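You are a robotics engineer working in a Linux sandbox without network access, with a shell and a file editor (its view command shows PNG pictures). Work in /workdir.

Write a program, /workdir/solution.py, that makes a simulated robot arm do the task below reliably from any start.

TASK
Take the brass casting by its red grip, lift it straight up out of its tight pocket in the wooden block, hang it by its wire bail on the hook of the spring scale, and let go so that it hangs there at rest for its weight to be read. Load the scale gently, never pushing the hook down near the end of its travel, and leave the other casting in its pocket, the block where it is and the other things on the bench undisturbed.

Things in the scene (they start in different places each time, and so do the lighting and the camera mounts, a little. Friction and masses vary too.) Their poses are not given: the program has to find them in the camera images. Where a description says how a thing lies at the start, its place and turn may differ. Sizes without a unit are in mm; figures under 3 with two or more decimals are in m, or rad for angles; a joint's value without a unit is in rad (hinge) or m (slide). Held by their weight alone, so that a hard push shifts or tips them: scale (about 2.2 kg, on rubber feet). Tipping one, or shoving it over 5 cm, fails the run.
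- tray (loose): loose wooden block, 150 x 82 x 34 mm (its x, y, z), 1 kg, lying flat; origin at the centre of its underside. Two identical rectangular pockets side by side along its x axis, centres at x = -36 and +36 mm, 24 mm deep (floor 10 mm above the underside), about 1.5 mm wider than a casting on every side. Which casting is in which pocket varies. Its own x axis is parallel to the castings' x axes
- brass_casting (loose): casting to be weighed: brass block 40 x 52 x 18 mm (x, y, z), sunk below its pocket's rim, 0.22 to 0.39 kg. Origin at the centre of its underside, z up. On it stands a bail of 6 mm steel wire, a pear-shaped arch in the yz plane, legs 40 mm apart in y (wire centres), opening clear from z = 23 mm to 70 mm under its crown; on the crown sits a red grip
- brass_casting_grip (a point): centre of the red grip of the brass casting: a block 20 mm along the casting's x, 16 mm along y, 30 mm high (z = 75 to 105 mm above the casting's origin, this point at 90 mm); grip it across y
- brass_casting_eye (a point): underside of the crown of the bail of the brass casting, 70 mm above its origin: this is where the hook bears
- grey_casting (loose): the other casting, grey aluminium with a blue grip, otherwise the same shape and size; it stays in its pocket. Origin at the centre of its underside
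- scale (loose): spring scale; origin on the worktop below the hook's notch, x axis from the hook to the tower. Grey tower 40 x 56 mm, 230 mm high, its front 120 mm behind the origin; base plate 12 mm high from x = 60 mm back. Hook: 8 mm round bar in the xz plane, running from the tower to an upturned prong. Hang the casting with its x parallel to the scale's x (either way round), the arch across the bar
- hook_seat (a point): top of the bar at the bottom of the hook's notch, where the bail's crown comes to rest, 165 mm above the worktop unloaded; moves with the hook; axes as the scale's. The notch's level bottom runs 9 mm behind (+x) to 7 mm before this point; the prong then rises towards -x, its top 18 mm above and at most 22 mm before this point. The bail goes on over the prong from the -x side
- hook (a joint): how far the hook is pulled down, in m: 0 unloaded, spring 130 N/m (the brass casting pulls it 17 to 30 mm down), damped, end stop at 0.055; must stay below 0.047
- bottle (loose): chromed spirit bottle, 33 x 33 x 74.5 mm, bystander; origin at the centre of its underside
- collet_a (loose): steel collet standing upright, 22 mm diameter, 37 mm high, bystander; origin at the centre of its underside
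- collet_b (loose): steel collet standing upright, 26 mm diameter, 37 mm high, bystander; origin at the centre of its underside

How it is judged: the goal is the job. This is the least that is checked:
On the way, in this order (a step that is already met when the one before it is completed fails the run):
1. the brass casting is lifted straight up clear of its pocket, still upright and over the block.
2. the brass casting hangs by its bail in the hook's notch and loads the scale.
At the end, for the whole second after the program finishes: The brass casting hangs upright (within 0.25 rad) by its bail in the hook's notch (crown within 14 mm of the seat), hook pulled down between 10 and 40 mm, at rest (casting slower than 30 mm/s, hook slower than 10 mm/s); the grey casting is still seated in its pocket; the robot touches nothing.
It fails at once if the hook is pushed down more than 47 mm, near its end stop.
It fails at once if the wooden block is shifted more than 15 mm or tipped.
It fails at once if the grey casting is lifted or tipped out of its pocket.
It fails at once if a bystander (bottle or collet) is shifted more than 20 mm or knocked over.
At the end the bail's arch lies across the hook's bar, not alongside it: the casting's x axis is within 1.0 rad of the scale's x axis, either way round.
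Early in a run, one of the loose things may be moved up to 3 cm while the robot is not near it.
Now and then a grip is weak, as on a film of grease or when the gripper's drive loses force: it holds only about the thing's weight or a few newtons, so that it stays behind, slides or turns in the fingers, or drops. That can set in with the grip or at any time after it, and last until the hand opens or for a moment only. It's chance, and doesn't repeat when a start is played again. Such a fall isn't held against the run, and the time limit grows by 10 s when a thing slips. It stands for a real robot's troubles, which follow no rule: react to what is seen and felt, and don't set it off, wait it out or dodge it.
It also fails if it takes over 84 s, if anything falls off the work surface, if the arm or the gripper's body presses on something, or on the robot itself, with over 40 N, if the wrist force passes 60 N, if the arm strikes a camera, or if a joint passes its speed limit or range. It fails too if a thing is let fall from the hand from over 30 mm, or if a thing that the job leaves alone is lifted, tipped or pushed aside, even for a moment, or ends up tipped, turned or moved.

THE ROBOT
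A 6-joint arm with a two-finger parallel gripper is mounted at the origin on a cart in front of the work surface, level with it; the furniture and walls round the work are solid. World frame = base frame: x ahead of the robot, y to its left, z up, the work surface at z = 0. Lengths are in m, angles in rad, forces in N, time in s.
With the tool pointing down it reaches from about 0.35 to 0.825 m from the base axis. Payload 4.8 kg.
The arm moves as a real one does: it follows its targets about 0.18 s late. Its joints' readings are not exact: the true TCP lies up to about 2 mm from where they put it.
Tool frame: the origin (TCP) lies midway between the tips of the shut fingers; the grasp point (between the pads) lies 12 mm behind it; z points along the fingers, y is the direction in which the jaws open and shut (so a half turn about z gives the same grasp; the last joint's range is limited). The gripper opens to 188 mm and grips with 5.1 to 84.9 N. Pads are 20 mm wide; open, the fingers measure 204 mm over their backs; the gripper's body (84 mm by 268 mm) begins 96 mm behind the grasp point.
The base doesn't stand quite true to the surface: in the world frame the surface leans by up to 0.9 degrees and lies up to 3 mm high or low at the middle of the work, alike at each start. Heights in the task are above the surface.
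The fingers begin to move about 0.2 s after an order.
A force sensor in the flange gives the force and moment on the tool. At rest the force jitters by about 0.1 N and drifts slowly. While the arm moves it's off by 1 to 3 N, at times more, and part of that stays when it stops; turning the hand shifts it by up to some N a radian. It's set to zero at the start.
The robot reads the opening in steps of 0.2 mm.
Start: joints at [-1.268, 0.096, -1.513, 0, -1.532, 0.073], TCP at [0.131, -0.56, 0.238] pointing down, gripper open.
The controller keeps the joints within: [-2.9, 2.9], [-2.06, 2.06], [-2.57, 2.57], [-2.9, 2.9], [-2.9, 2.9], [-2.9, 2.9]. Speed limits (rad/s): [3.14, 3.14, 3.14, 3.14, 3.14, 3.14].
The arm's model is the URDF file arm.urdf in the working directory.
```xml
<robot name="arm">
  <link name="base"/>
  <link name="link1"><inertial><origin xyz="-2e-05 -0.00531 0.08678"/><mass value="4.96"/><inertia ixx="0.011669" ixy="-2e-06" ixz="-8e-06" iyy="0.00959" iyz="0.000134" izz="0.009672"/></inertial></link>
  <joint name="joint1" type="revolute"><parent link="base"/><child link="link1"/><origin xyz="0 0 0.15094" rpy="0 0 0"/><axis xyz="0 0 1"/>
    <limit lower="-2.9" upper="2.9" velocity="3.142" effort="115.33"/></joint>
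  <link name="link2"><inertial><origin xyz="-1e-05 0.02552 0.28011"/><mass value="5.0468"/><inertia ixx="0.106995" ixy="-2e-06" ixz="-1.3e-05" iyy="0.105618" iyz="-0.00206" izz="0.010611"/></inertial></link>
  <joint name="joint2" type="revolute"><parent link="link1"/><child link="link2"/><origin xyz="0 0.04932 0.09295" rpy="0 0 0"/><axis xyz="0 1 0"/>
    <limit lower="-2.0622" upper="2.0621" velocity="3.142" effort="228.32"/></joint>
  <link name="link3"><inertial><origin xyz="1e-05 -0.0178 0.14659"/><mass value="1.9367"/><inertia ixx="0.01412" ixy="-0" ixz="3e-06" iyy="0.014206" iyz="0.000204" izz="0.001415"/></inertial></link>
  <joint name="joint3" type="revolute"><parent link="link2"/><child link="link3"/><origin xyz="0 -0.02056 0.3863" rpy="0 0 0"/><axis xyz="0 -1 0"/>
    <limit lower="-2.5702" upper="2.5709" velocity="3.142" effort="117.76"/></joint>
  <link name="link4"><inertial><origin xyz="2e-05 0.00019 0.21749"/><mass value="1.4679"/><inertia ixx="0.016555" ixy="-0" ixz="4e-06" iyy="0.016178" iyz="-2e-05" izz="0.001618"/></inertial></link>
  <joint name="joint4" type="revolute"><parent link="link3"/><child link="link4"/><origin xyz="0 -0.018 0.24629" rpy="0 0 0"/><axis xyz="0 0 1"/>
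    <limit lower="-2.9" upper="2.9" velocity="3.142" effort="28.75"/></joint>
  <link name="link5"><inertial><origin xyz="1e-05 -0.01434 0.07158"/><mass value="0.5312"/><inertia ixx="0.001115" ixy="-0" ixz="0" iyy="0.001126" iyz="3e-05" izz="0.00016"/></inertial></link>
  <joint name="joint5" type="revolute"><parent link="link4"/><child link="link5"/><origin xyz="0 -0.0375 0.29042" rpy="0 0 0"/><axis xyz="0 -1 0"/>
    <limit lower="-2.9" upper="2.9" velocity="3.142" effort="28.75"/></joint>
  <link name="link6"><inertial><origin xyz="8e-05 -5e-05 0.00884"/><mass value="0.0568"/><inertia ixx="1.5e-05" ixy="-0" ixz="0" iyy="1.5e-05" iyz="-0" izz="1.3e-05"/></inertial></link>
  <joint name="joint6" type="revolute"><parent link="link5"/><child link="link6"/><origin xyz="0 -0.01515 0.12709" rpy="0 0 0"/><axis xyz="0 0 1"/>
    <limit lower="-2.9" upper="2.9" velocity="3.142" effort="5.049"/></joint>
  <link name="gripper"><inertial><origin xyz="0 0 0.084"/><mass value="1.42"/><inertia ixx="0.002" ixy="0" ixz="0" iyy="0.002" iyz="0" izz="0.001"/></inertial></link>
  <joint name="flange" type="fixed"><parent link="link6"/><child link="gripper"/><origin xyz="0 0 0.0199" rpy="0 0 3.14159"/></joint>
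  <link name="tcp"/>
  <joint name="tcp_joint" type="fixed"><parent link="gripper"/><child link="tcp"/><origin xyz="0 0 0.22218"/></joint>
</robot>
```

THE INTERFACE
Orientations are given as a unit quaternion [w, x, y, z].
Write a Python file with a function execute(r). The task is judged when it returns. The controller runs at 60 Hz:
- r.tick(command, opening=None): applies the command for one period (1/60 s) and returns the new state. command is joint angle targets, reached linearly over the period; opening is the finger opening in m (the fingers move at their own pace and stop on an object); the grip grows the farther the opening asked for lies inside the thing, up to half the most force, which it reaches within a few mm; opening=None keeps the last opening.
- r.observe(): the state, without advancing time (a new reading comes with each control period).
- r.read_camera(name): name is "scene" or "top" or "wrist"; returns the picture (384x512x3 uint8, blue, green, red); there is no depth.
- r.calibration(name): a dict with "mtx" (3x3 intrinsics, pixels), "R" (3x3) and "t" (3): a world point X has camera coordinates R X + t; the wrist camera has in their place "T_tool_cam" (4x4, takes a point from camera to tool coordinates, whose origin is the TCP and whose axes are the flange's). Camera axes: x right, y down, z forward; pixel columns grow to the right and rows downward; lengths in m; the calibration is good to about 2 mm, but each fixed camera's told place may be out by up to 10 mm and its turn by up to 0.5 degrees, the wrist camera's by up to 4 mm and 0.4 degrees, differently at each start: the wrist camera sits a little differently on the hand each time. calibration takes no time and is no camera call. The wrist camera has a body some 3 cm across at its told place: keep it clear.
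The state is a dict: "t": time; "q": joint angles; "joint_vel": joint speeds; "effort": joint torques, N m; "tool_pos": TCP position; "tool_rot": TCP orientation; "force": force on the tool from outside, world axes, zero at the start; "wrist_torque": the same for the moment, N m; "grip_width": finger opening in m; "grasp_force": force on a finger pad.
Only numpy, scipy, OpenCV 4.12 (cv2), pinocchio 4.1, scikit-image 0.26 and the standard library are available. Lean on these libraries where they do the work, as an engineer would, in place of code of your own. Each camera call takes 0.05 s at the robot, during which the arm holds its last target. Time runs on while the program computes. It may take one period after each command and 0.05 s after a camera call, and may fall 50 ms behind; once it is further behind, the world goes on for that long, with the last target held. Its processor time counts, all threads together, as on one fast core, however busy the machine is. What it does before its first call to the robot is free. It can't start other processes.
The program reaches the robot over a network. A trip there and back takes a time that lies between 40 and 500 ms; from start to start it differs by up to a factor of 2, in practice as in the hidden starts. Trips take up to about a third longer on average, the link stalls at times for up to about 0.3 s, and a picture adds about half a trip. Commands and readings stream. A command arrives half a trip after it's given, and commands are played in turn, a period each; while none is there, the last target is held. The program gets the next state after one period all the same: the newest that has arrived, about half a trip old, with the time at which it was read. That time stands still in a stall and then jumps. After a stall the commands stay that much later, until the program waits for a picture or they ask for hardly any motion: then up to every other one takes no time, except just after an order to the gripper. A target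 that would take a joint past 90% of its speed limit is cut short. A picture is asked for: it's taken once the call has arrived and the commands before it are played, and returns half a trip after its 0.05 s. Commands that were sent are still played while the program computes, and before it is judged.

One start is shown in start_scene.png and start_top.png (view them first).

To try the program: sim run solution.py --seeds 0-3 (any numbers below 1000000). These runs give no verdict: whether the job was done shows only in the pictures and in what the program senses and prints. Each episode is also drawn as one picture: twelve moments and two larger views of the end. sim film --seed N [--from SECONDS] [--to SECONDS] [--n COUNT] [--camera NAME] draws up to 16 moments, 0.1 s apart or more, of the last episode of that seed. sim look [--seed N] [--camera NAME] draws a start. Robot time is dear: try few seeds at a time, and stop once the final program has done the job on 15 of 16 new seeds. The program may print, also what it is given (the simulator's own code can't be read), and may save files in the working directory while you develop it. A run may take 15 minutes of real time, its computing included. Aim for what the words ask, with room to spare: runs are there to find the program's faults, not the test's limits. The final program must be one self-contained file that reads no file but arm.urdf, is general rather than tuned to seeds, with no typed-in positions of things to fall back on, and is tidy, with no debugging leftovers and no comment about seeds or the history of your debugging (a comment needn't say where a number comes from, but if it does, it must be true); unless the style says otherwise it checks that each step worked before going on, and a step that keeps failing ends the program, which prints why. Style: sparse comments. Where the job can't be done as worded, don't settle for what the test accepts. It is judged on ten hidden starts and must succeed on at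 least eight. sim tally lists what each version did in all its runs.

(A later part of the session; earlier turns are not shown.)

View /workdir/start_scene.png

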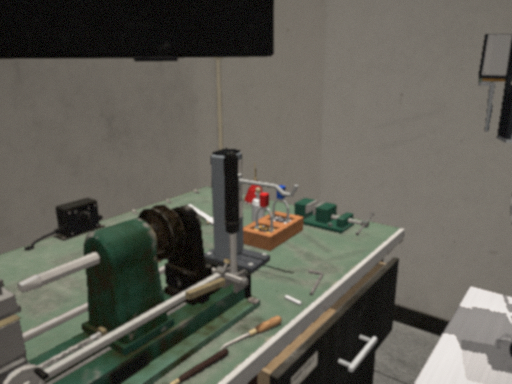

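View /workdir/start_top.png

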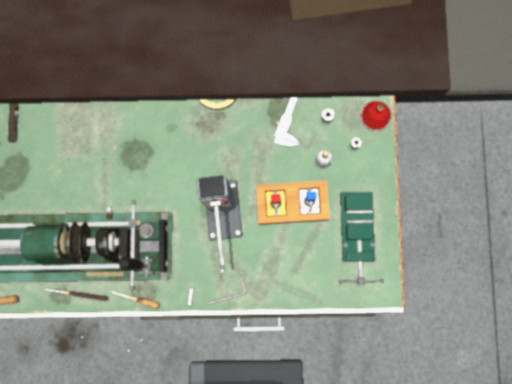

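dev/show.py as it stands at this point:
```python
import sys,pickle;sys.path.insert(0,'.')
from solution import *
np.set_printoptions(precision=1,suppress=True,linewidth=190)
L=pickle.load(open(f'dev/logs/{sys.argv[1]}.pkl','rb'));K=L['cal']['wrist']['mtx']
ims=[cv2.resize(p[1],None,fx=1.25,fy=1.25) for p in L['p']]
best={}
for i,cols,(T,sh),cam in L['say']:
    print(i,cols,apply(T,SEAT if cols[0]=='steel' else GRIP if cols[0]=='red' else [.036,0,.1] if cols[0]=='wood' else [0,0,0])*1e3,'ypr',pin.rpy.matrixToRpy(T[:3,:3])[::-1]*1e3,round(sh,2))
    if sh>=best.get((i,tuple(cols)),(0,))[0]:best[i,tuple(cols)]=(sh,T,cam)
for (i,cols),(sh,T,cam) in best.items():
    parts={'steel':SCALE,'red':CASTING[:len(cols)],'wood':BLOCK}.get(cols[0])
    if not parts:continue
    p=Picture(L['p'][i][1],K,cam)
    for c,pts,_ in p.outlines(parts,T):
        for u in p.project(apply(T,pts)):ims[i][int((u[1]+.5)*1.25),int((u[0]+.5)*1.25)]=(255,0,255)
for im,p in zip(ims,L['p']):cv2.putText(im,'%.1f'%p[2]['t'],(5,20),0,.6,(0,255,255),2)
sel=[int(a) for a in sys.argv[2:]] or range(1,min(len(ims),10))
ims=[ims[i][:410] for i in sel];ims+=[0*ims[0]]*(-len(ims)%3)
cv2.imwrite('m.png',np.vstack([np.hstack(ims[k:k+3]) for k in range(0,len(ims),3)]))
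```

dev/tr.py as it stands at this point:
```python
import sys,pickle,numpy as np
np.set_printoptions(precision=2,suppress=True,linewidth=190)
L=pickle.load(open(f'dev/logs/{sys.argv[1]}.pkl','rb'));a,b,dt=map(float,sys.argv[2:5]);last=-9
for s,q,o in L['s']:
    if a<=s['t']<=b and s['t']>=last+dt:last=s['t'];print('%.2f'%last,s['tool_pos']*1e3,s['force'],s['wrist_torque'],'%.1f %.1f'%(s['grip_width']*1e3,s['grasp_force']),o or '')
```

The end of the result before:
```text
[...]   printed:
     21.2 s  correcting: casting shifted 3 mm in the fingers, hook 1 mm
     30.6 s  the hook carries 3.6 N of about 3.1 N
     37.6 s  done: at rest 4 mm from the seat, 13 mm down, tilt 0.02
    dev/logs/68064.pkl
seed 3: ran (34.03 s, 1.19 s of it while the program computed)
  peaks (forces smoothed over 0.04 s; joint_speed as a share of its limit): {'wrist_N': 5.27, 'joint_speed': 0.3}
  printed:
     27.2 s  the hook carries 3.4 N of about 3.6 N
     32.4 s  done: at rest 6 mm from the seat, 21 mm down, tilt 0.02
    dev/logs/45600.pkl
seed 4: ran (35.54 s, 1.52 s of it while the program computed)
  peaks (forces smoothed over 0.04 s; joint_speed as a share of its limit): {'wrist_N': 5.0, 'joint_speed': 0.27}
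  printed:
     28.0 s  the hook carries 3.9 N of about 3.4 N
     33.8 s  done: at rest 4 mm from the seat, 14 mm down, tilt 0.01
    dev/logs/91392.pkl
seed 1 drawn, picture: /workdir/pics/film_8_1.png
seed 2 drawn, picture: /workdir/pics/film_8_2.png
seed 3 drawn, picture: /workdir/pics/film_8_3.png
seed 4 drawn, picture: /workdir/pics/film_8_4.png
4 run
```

```bash
cd /workdir; python3 dev/show.py 7936 3 4 5 6 8 9 10 11 12| grep -v steel; python3 dev/tr.py 7936 10 18 0.1; python3 dev/tr.py 7936 26 48 0.3
```

View /workdir/m.png

```text
1 ['pad', 'pad'] [-3.1 -3.1 -0.6] ypr [-1.9 -0.3  1.2] 0.79
1 ['wood', 'red', 'blue'] [526. -72. 100.] ypr [2858.4   -0.     0. ] 0.0
1 ['wood', 'red', 'blue'] [531.2 -86.7 105. ] ypr [2873.9   -8.    -4.2] 0.88
2 ['wood', 'red', 'blue'] [531.9 -86.9 105. ] ypr [2875.2   -9.3   -5.4] 1.0
2 ['wood', 'red', 'blue'] [531.9 -86.9 105. ] ypr [2875.2   -9.3   -5.4] 1.0
2 ['red'] [532.1 -87.1 105. ] ypr [2875.1   -9.3   -5.4] 1.0
3 ['wood', 'red', 'blue'] [532.3 -86.7 104.3] ypr [2875.1  -11.3   -6.1] 0.96
3 ['wood', 'red', 'blue'] [532.3 -86.5 104.2] ypr [2876.6  -11.2   -3.5] 0.91
3 ['red'] [532.6 -86.9 104.2] ypr [2875.   -11.3   -6.1] 0.87
4 ['red', 'brass'] [531.2 -86.3 161.3] ypr [-266.1   52.7    8.1] 0.63
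4 ['red', 'brass'] [530.2 -86.  159. ] ypr [-266.4   46.2    8.1] 0.63
5 ['wood', 'blue'] [531.1 -86.7 104.6] ypr [2871.4  -11.2   -6.2] 0.84
5 ['wood', 'blue'] [531.1 -86.7 104.6] ypr [2871.4  -11.2   -6.2] 0.84
5 ['red'] [531.1 -86.7 104.6] ypr [2871.4  -11.2   -6.2] 0.0
6 ['wood', 'blue'] [531.2 -86.7 104.5] ypr [2874.6  -11.2   -6.5] 0.88
6 ['wood', 'blue'] [531.2 -86.7 104.5] ypr [2874.8  -11.2   -6.5] 0.88
6 ['red'] [531.2 -86.7 104.5] ypr [2874.6  -11.2   -6.5] 0.0
6 ['red', 'brass'] [489.2 -76.3 101.3] ypr [2882.   663.3   -5.2] 0.55
6 ['red', 'brass'] [489.5 -76.4 100.9] ypr [2882.8  547.4   -5.2] 0.68
6 ['red', 'brass'] [489.9 -79.8 107. ] ypr [-2322.6   398.7   665. ] 0.38
6 ['red', 'brass'] [489.4 -78.  102.4] ypr [-1851.9   -32.8   721.3] 0.52
6 ['red', 'brass'] [489.5 -79.2 103.7] ypr [-1481.6  -251.8   755.5] 0.37
6 ['red', 'brass'] [489.9 -78.8 104.7] ypr [-1173.7  -433.6   631. ] 0.37
7 ['red', 'brass'] [489.5 -76.2 101.2] ypr [2885.   542.2   -3.1] 0.7
8 ['red', 'brass'] [488.6 -75.8 100.9] ypr [2879.2  518.1   -8.3] 0.6
9 ['red', 'brass'] [490.  -76.6 156.6] ypr [-263.6 -548.7    7.7] 0.66
9 ['red', 'brass'] [490.1 -76.6 155.1] ypr [-263.4 -552.8    7.4] 0.65
10 ['red', 'brass'] [447.8  -1.4 218.9] ypr [-154.7  -26.3    1.2] 0.84
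11 ['red', 'brass'] [446.6  -1.4 219.1] ypr [-155.5    2.7    1.4] 0.87
12 ['red', 'brass'] [514.9   3.2 174.9] ypr [-155.1    0.6   -0.8] 0.81
13 ['red', 'brass'] [514.7   3.  163.3] ypr [-60.3  19.8  10.4] 0.85
14 ['red', 'brass'] [514.7   3.  163.6] ypr [-54.1  19.4   7.3] 0.85
15 ['red', 'brass'] [514.7   3.1 163.4] ypr [-55.   18.6   4.1] 0.85
16 ['red', 'brass'] [514.7   3.1 163.4] ypr [-55.2  18.7   4.9] 0.85
10.00 [531.96 -87.23 130.03] [2.17 5.31 0.25] [ 0.02 -0.04  0.1 ] 46.1 0.0 
10.10 [531.95 -87.22 130.03] [1.94 5.39 0.13] [ 0.04 -0.03  0.09] 46.1 0.0 
10.21 [531.95 -87.22 130.03] [2.05 5.41 0.48] [ 0.02 -0.03  0.09] 46.1 0.0 
10.32 [531.99 -87.21 129.66] [2.19 5.13 0.79] [ 0.02 -0.03  0.09] 46.1 0.0 
10.43 [532.24 -87.14 127.9 ] [2.2  5.42 0.89] [ 0.02 -0.03  0.09] 46.1 0.0 
10.53 [532.35 -87.   124.43] [1.94 5.3  0.32] [ 0.03 -0.04  0.09] 46.1 0.0 
10.63 [532.42 -86.9  119.85] [ 2.35  5.31 -0.19] [ 0.03 -0.04  0.1 ] 46.1 0.0 
10.78 [532.47 -86.87 113.23] [2.42 5.97 0.1 ] [ 0.02 -0.04  0.1 ] 46.1 0.0 
10.88 [532.5  -86.86 108.77] [2.64 5.17 0.19] [ 0.02 -0.04  0.11] 46.1 0.0 
10.98 [532.49 -86.86 104.59] [2.22 5.33 0.45] [ 0.03 -0.03  0.1 ] 46.1 0.0 
11.08 [532.53 -86.87 100.51] [1.7  5.5  0.75] [ 0.03 -0.03  0.1 ] 46.1 0.0 
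11.19 [532.4  -86.86  96.76] [2.06 5.46 0.24] [ 0.03 -0.04  0.1 ] 46.1 0.0 
11.29 [532.42 -86.87  95.07] [ 2.39  4.89 -0.  ] [ 0.03 -0.02  0.09] 46.1 0.0 
11.40 [532.52 -86.88  94.54] [2.36 5.16 0.28] [ 0.03 -0.04  0.09] 46.1 0.0 
11.51 [532.55 -86.88  94.4 ] [2.42 5.   0.12] [ 0.03 -0.03  0.09] 46.1 0.0 
11.61 [532.54 -86.88  94.34] [2.11 5.12 0.23] [ 0.03 -0.04  0.09] 46.1 0.0 
11.72 [532.53 -86.88  94.3 ] [2.33 4.91 0.17] [ 0.02 -0.04  0.09] 46.1 0.0 0.008
11.82 [532.51 -86.88  94.28] [2.31 4.93 0.04] [ 0.02 -0.03  0.09] 46.1 0.0 0.008
11.92 [532.51 -86.88  94.27] [1.98 5.14 0.12] [ 0.02 -0.03  0.09] 46.1 0.0 0.008
12.03 [532.5  -86.88  94.26] [2.39 4.9  0.05] [ 0.03 -0.03  0.09] 46.1 0.0 0.008
12.12 [532.5  -86.88  94.25] [2.56 4.8  0.03] [ 0.03 -0.03  0.09] 40.8 0.0 0.008
12.24 [532.5  -86.87  94.25] [2.17 4.21 0.79] [ 0.15 -0.07  0.08] 16.2 0.7 0.008
12.35 [532.52 -86.79  94.22] [2.47 5.1  0.12] [ 0.03 -0.03  0.09] 15.7 42.4 0.008
12.46 [532.53 -86.8   94.23] [2.14 5.11 0.1 ] [ 0.06 -0.02  0.1 ] 15.7 42.4 
12.56 [532.53 -86.79  94.22] [ 2.51  5.28 -0.02] [ 0.04 -0.02  0.09] 15.7 42.4 
12.66 [532.53 -86.79  94.22] [2.05 5.28 0.12] [ 0.04 -0.03  0.09] 15.7 42.4 
12.78 [532.53 -86.79  94.23] [2.36 5.44 0.04] [ 0.05 -0.03  0.09] 15.7 42.4 
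12.88 [532.52 -86.79  94.23] [2.36 5.58 0.13] [ 0.05 -0.03  0.1 ] 15.7 42.4 
12.98 [532.52 -86.79  94.23] [ 2.58  5.28 -0.09] [ 0.04 -0.06  0.09] 15.7 42.4 
13.09 [530.89 -86.69  94.7 ] [ 5.4   5.16 -6.29] [-0.22 -0.92  0.09] 15.7 42.4 
13.19 [531.06 -86.69 100.92] [ 3.82  4.95 -4.41] [-0.17 -0.69  0.08] 15.7 42.4 
13.29 [531.22 -86.67 108.46] [ 3.67  5.43 -4.16] [-0.08 -0.45  0.09] 15.7 42.4 
13.41 [531.37 -86.64 116.76] [ 2.51  4.86 -4.32] [-0.02 -0.2   0.08] 15.7 42.4 
13.52 [531.35 -86.61 123.89] [ 2.06  5.62 -4.04] [ 0.03 -0.01  0.1 ] 15.7 42.4 
13.63 [531.94 -86.66 131.45] [ 2.2   4.94 -4.27] [ 0.02 -0.04  0.1 ] 15.7 42.4 
13.74 [532.2  -86.67 138.21] [ 2.56  5.18 -3.78] [ 0.03 -0.03  0.1 ] 15.7 42.4 
13.85 [532.39 -86.68 144.58] [ 2.27  5.76 -4.54] [ 0.03 -0.03  0.1 ] 15.7 42.4 
13.98 [532.59 -86.69 150.98] [ 2.2   5.58 -3.12] [ 0.03 -0.03  0.1 ] 15.7 42.4 
14.08 [532.58 -86.69 153.18] [ 2.33  5.55 -3.42] [ 0.03 -0.04  0.1 ] 15.7 42.4 
14.20 [532.4  -86.66 153.82] [ 2.38  5.61 -3.86] [ 0.03 -0.02  0.1 ] 15.7 42.4 
14.62 [532.47 -86.67 154.18] [ 2.14  5.51 -4.15] [ 0.03 -0.03  0.1 ] 15.7 42.4 
14.77 [532.49 -86.67 154.2 ] [ 2.27  5.61 -3.91] [ 0.03 -0.03  0.1 ] 15.7 42.4 
14.88 [532.49 -86.67 154.21] [ 2.25  5.55 -4.09] [ 0.03 -0.03  0.1 ] 15.7 42.4 
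14.97 [532.49 -86.67 154.22] [ 2.24  5.47 -3.88] [ 0.03 -0.03  0.1 ] 15.7 42.4 
15.10 [532.5  -86.67 154.22] [ 2.2   5.21 -3.96] [ 0.02 -0.03  0.1 ] 15.7 42.4 
15.20 [532.65 -86.68 154.39] [ 2.09  5.37 -4.5 ] [0.03 0.01 0.1 ] 15.7 42.4 
15.31 [533.83 -86.79 155.7 ] [ 1.85  5.67 -4.34] [ 0.04 -0.01  0.09] 15.7 42.4 
15.41 [535.39 -87.43 154.32] [ 2.25  5.19 -2.95] [ 0.01 -0.02  0.1 ] 15.7 42.4 
15.51 [537.65 -88.02 149.93] [ 2.1   5.61 -2.8 ] [0.04 0.02 0.09] 15.7 42.4 
15.61 [540.28 -88.42 142.54] [ 3.6   5.13 -4.11] [-0.01 -0.33  0.09] 15.7 42.4 
15.71 [538.87 -88.37 133.16] [ 1.49  5.42 -4.08] [ 0.03 -0.    0.09] 15.7 42.4 
15.81 [537.86 -88.31 125.29] [ 2.26  5.69 -4.58] [ 0.02 -0.    0.09] 15.7 42.4 
15.91 [537.88 -88.34 119.37] [ 2.14  5.88 -3.58] [ 0.03 -0.04  0.1 ] 15.7 42.4 
16.02 [537.58 -88.51 117.91] [-2.84  8.9  27.65] [1.05 1.16 0.1 ] 15.7 42.5 
16.13 [537.81 -88.62 117.82] [-7.61 10.66 41.62] [1.57 2.34 0.11] 15.7 42.5 
16.23 [538.98 -89.39 117.75] [-6.12  9.26 41.79] [1.21 1.97 0.14] 15.7 42.5 
16.33 [539.07 -89.43 117.75] [-6.91  9.8  42.71] [1.24 2.15 0.14] 15.7 42.5 
16.45 [539.07 -89.43 117.75] [-6.94  9.68 42.67] [1.27 2.16 0.13] 15.7 42.5 
16.56 [539.07 -89.43 117.75] [-7.12  9.72 42.32] [1.26 2.18 0.13] 15.7 42.5 
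16.66 [539.07 -89.43 117.75] [-7.02  9.94 42.59] [1.27 2.18 0.13] 15.7 42.5 
16.77 [539.07 -89.43 117.74] [-7.03  9.59 42.63] [1.27 2.18 0.14] 15.7 42.5 
16.88 [539.07 -89.43 117.74] [-7.09  9.48 42.54] [1.27 2.17 0.14] 15.7 42.5 
16.99 [539.07 -89.43 117.74] [-7.06  9.69 42.52] [1.26 2.18 0.14] 15.7 42.5 
17.11 [539.07 -89.43 117.74] [-7.25  9.63 42.9 ] [1.26 2.18 0.13] 15.7 42.5 
17.21 [539.07 -89.43 117.75] [-7.3   9.93 42.81] [1.26 2.17 0.13] 15.7 42.5 
17.32 [539.07 -89.43 117.75] [-7.31  9.83 42.6 ] [1.26 2.17 0.14] 15.7 42.5 
17.43 [539.07 -89.43 117.74] [-7.12  9.73 42.48] [1.26 2.18 0.14] 15.7 42.5 
17.54 [539.07 -89.43 117.75] [-7.27  9.76 42.72] [1.27 2.17 0.13] 15.7 42.5 
17.65 [539.07 -89.43 117.75] [-7.17  9.65 42.57] [1.27 2.17 0.13] 15.7 42.5 
17.75 [539.07 -89.43 117.75] [-6.82  9.46 42.85] [1.26 2.18 0.14] 15.7 42.5 
17.86 [539.07 -89.43 117.75] [-7.09  9.85 42.57] [1.27 2.18 0.14] 15.7 42.5 
17.96 [539.07 -89.43 117.75] [-7.17  9.86 42.23] [1.26 2.17 0.13] 15.7 42.5 
26.01 [ 507.66 -159.22  260.  ] [0.35 7.24 1.19] [0.01 0.36 0.13] 46.1 0.0 
26.31 [ 507.66 -159.22  260.  ] [0.34 6.92 1.35] [0.01 0.36 0.12] 46.1 0.0 
26.62 [ 505.73 -141.35  247.65] [0.77 5.6  1.61] [-0.04  0.36  0.09] 46.1 0.0 
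26.96 [496.68 -87.98 210.74] [-0.92  8.77  2.18] [0.28 0.61 0.19] 46.1 0.0 
27.27 [495.13 -75.59 201.16] [-0.35  6.32  1.73] [0.16 0.64 0.1 ] 46.1 0.0 
27.58 [494.68 -76.87 200.15] [-0.81  6.17  2.04] [0.13 0.62 0.09] 46.1 0.0 
27.98 [494.61 -77.03 200.02] [-0.61  6.12  2.14] [0.14 0.62 0.09] 46.1 0.0 
28.29 [494.61 -77.05 200.  ] [-0.42  5.96  2.3 ] [0.14 0.62 0.09] 46.1 0.0 
28.59 [494.52 -77.68 200.01] [-0.58  6.02  2.27] [0.14 0.62 0.08] 46.1 0.0 
28.90 [495.49 -77.8  183.01] [-0.38  6.19  3.22] [0.13 0.59 0.1 ] 46.1 0.0 
29.20 [494.3  -77.61 137.  ] [-0.82  6.01  1.32] [0.14 0.66 0.08] 46.1 0.0 
29.50 [494.73 -77.56 128.43] [-0.69  6.21  2.27] [0.13 0.61 0.09] 46.1 0.0 
29.98 [494.55 -77.55 127.7 ] [-0.7   6.08  2.28] [0.13 0.61 0.09] 46.1 0.0 
30.28 [494.53 -77.56 127.66] [-0.61  5.85  2.26] [0.14 0.61 0.09] 46.1 0.0 
30.59 [494.45 -77.56 127.28] [-0.67  5.99  2.43] [0.13 0.6  0.09] 46.1 0.0 
30.91 [491.68 -77.85 115.79] [-0.06  5.8   2.02] [0.13 0.6  0.08] 46.1 0.0 
31.21 [494.69 -76.63 106.93] [-0.58  6.43  1.94] [0.13 0.6  0.09] 46.1 0.0 
31.52 [493.47 -76.79  93.67] [-0.48  6.12  1.62] [0.14 0.6  0.1 ] 46.1 0.0 
31.83 [493.49 -76.98  92.36] [-0.87  6.39  2.38] [0.13 0.58 0.09] 46.1 0.0 
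32.14 [493.42 -77.03  92.23] [-0.6  6.2  2.1] [0.12 0.59 0.08] 46.1 0.0 0.008
32.45 [493.4  -77.04  92.2 ] [-0.88  6.11  2.02] [0.13 0.58 0.09] 42.0 0.0 0.008
32.76 [493.42 -77.03  92.21] [-0.8   6.33  2.45] [0.13 0.58 0.08] 15.7 42.4 
33.06 [493.42 -77.03  92.21] [-0.66  6.13  2.47] [0.13 0.58 0.08] 15.7 42.4 
33.38 [492.97 -77.08  92.16] [ 4.64  5.92 -1.43] [ 0.22 -0.37  0.22] 15.7 42.4 
33.68 [492.27 -77.57 109.79] [ 0.1   6.31 -1.2 ] [0.28 1.09 0.1 ] 15.7 42.4 
33.99 [493.19 -77.39 130.07] [ 0.09  5.33 -1.67] [0.29 1.18 0.1 ] 15.7 42.4 
34.30 [493.54 -77.42 148.04] [-0.85  5.7  -1.41] [0.28 1.15 0.1 ] 15.7 42.4 
35.02 [493.31 -77.39 152.14] [-0.32  5.96 -1.82] [0.29 1.18 0.09] 15.7 42.4 
35.35 [493.32 -77.39 152.18] [-0.39  5.78 -1.95] [0.28 1.17 0.08] 15.7 42.4 
35.66 [493.4  -76.93 152.17] [-0.96  6.05 -2.  ] [0.29 1.18 0.09] 15.7 42.4 
35.97 [492.61 -75.25 155.34] [-0.04  5.67 -1.52] [0.23 1.   0.09] 15.7 42.4 
36.28 [478.38 -51.95 172.51] [ 0.43  6.18 -2.9 ] [0.18 0.81 0.1 ] 15.7 42.4 
36.58 [458.13 -17.94 197.18] [ 1.05  5.82 -2.55] [0.15 0.31 0.11] 15.7 42.4 
36.89 [447.85  -1.93 208.57] [ 1.46  5.72 -3.5 ] [0.08 0.05 0.09] 15.7 42.4 
37.59 [445.96  -0.99 207.7 ] [ 2.2   6.02 -3.75] [0.05 0.   0.11] 15.7 42.4 
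37.89 [445.94  -0.97 207.68] [ 2.16  5.8  -3.71] [0.04 0.01 0.11] 15.7 42.4 
38.19 [445.69  -0.83 207.62] [ 2.19  5.82 -4.15] [ 0.04 -0.01  0.11] 15.7 42.4 
38.50 [444.37   0.61 206.54] [ 2.29  5.44 -3.88] [ 0.05 -0.03  0.1 ] 15.7 42.4 
38.81 [444.98  -0.25 206.59] [ 2.26  5.89 -3.69] [ 0.05 -0.03  0.11] 15.7 42.4 
39.38 [443.87  -0.81 206.63] [ 2.58  6.3  -3.95] [ 0.04 -0.06  0.11] 15.7 42.4 
39.69 [443.8   -0.81 206.63] [ 2.52  5.88 -3.77] [ 0.06 -0.06  0.11] 15.7 42.4 
39.99 [443.94  -0.8  206.46] [ 2.11  6.04 -3.67] [ 0.06 -0.06  0.11] 15.7 42.4 
40.29 [450.    -0.26 205.5 ] [ 1.52  6.06 -3.8 ] [ 0.05 -0.03  0.1 ] 15.7 42.4 
40.61 [465.77   1.13 204.95] [ 2.06  5.77 -3.81] [ 0.05 -0.06  0.11] 15.7 42.4 
40.91 [480.81   1.99 204.9 ] [ 2.06  6.17 -3.19] [ 0.05 -0.06  0.1 ] 15.7 42.4 
41.22 [496.22   3.15 204.81] [ 2.36  5.83 -4.02] [ 0.05 -0.06  0.1 ] 15.7 42.4 
41.52 [509.64   4.29 204.64] [ 2.54  5.86 -3.36] [ 0.05 -0.11  0.11] 15.7 42.4 
41.83 [512.06   4.35 204.68] [ 1.67  5.74 -3.71] [ 0.06 -0.05  0.1 ] 15.7 42.4 
42.15 [512.14   3.83 204.68] [ 1.89  6.18 -3.46] [ 0.05 -0.06  0.11] 15.7 42.4 
42.46 [512.15   3.8  204.66] [ 1.54  6.09 -3.47] [ 0.05 -0.    0.11] 15.7 42.4 
42.76 [514.45   4.   202.02] [ 2.05  5.59 -3.28] [ 0.06 -0.07  0.09] 15.7 42.4 
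43.08 [512.62   3.84 190.67] [ 1.98  5.51 -3.66] [ 0.06 -0.05  0.1 ] 15.7 42.4 
43.38 [512.46   3.8  181.19] [ 2.25  5.75 -3.11] [ 0.04 -0.14  0.11] 15.7 42.4 
43.69 [512.6    3.79 172.1 ] [ 2.96  5.32 -2.41] [ 0.04 -0.27  0.1 ] 15.7 42.4 
44.00 [512.5    3.8  164.07] [ 3.16  5.88 -1.19] [ 0.1  -0.38  0.1 ] 15.7 42.4 
44.59 [512.38   3.78 162.75] [ 4.19  6.15 -0.95] [ 0.11 -0.52  0.11] 15.7 42.4 
44.89 [512.35   3.78 162.7 ] [ 4.35  5.91 -1.28] [ 0.11 -0.55  0.1 ] 15.7 42.4 
45.20 [512.28   3.78 161.81] [ 4.25  6.53 -0.64] [ 0.14 -0.61  0.1 ] 15.7 42.4 
45.51 [512.25   3.8  156.33] [ 4.17  6.56 -0.47] [ 0.19 -0.57  0.1 ] 15.7 42.4 
45.81 [512.22   3.81 150.82] [4.07 6.36 0.39] [ 0.23 -0.55  0.09] 15.7 42.4 
46.12 [512.22   3.82 149.66] [3.9  6.49 0.47] [ 0.25 -0.52  0.09] 15.7 42.4 
46.42 [512.21   3.82 149.57] [3.7  6.82 0.62] [ 0.24 -0.53  0.1 ] 15.7 42.4 0.046
46.73 [511.42   3.68 149.09] [ 2.06  6.01 -0.24] [ 0.06 -0.04  0.1 ] 27.1 0.0 0.046
47.03 [511.61   3.69 149.11] [2.23 6.34 0.24] [ 0.05 -0.06  0.1 ] 46.1 0.0 
47.34 [511.6    3.64 149.1 ] [2.32 5.82 0.08] [ 0.03 -0.05  0.1 ] 46.1 0.0 
47.64 [510.3    3.56 156.62] [ 2.08  5.63 -0.8 ] [ 0.04 -0.03  0.1 ] 46.1 0.0 
47.94 [512.02   3.72 177.51] [2.62 5.88 0.04] [ 0.04 -0.05  0.11] 46.1 0.0
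```

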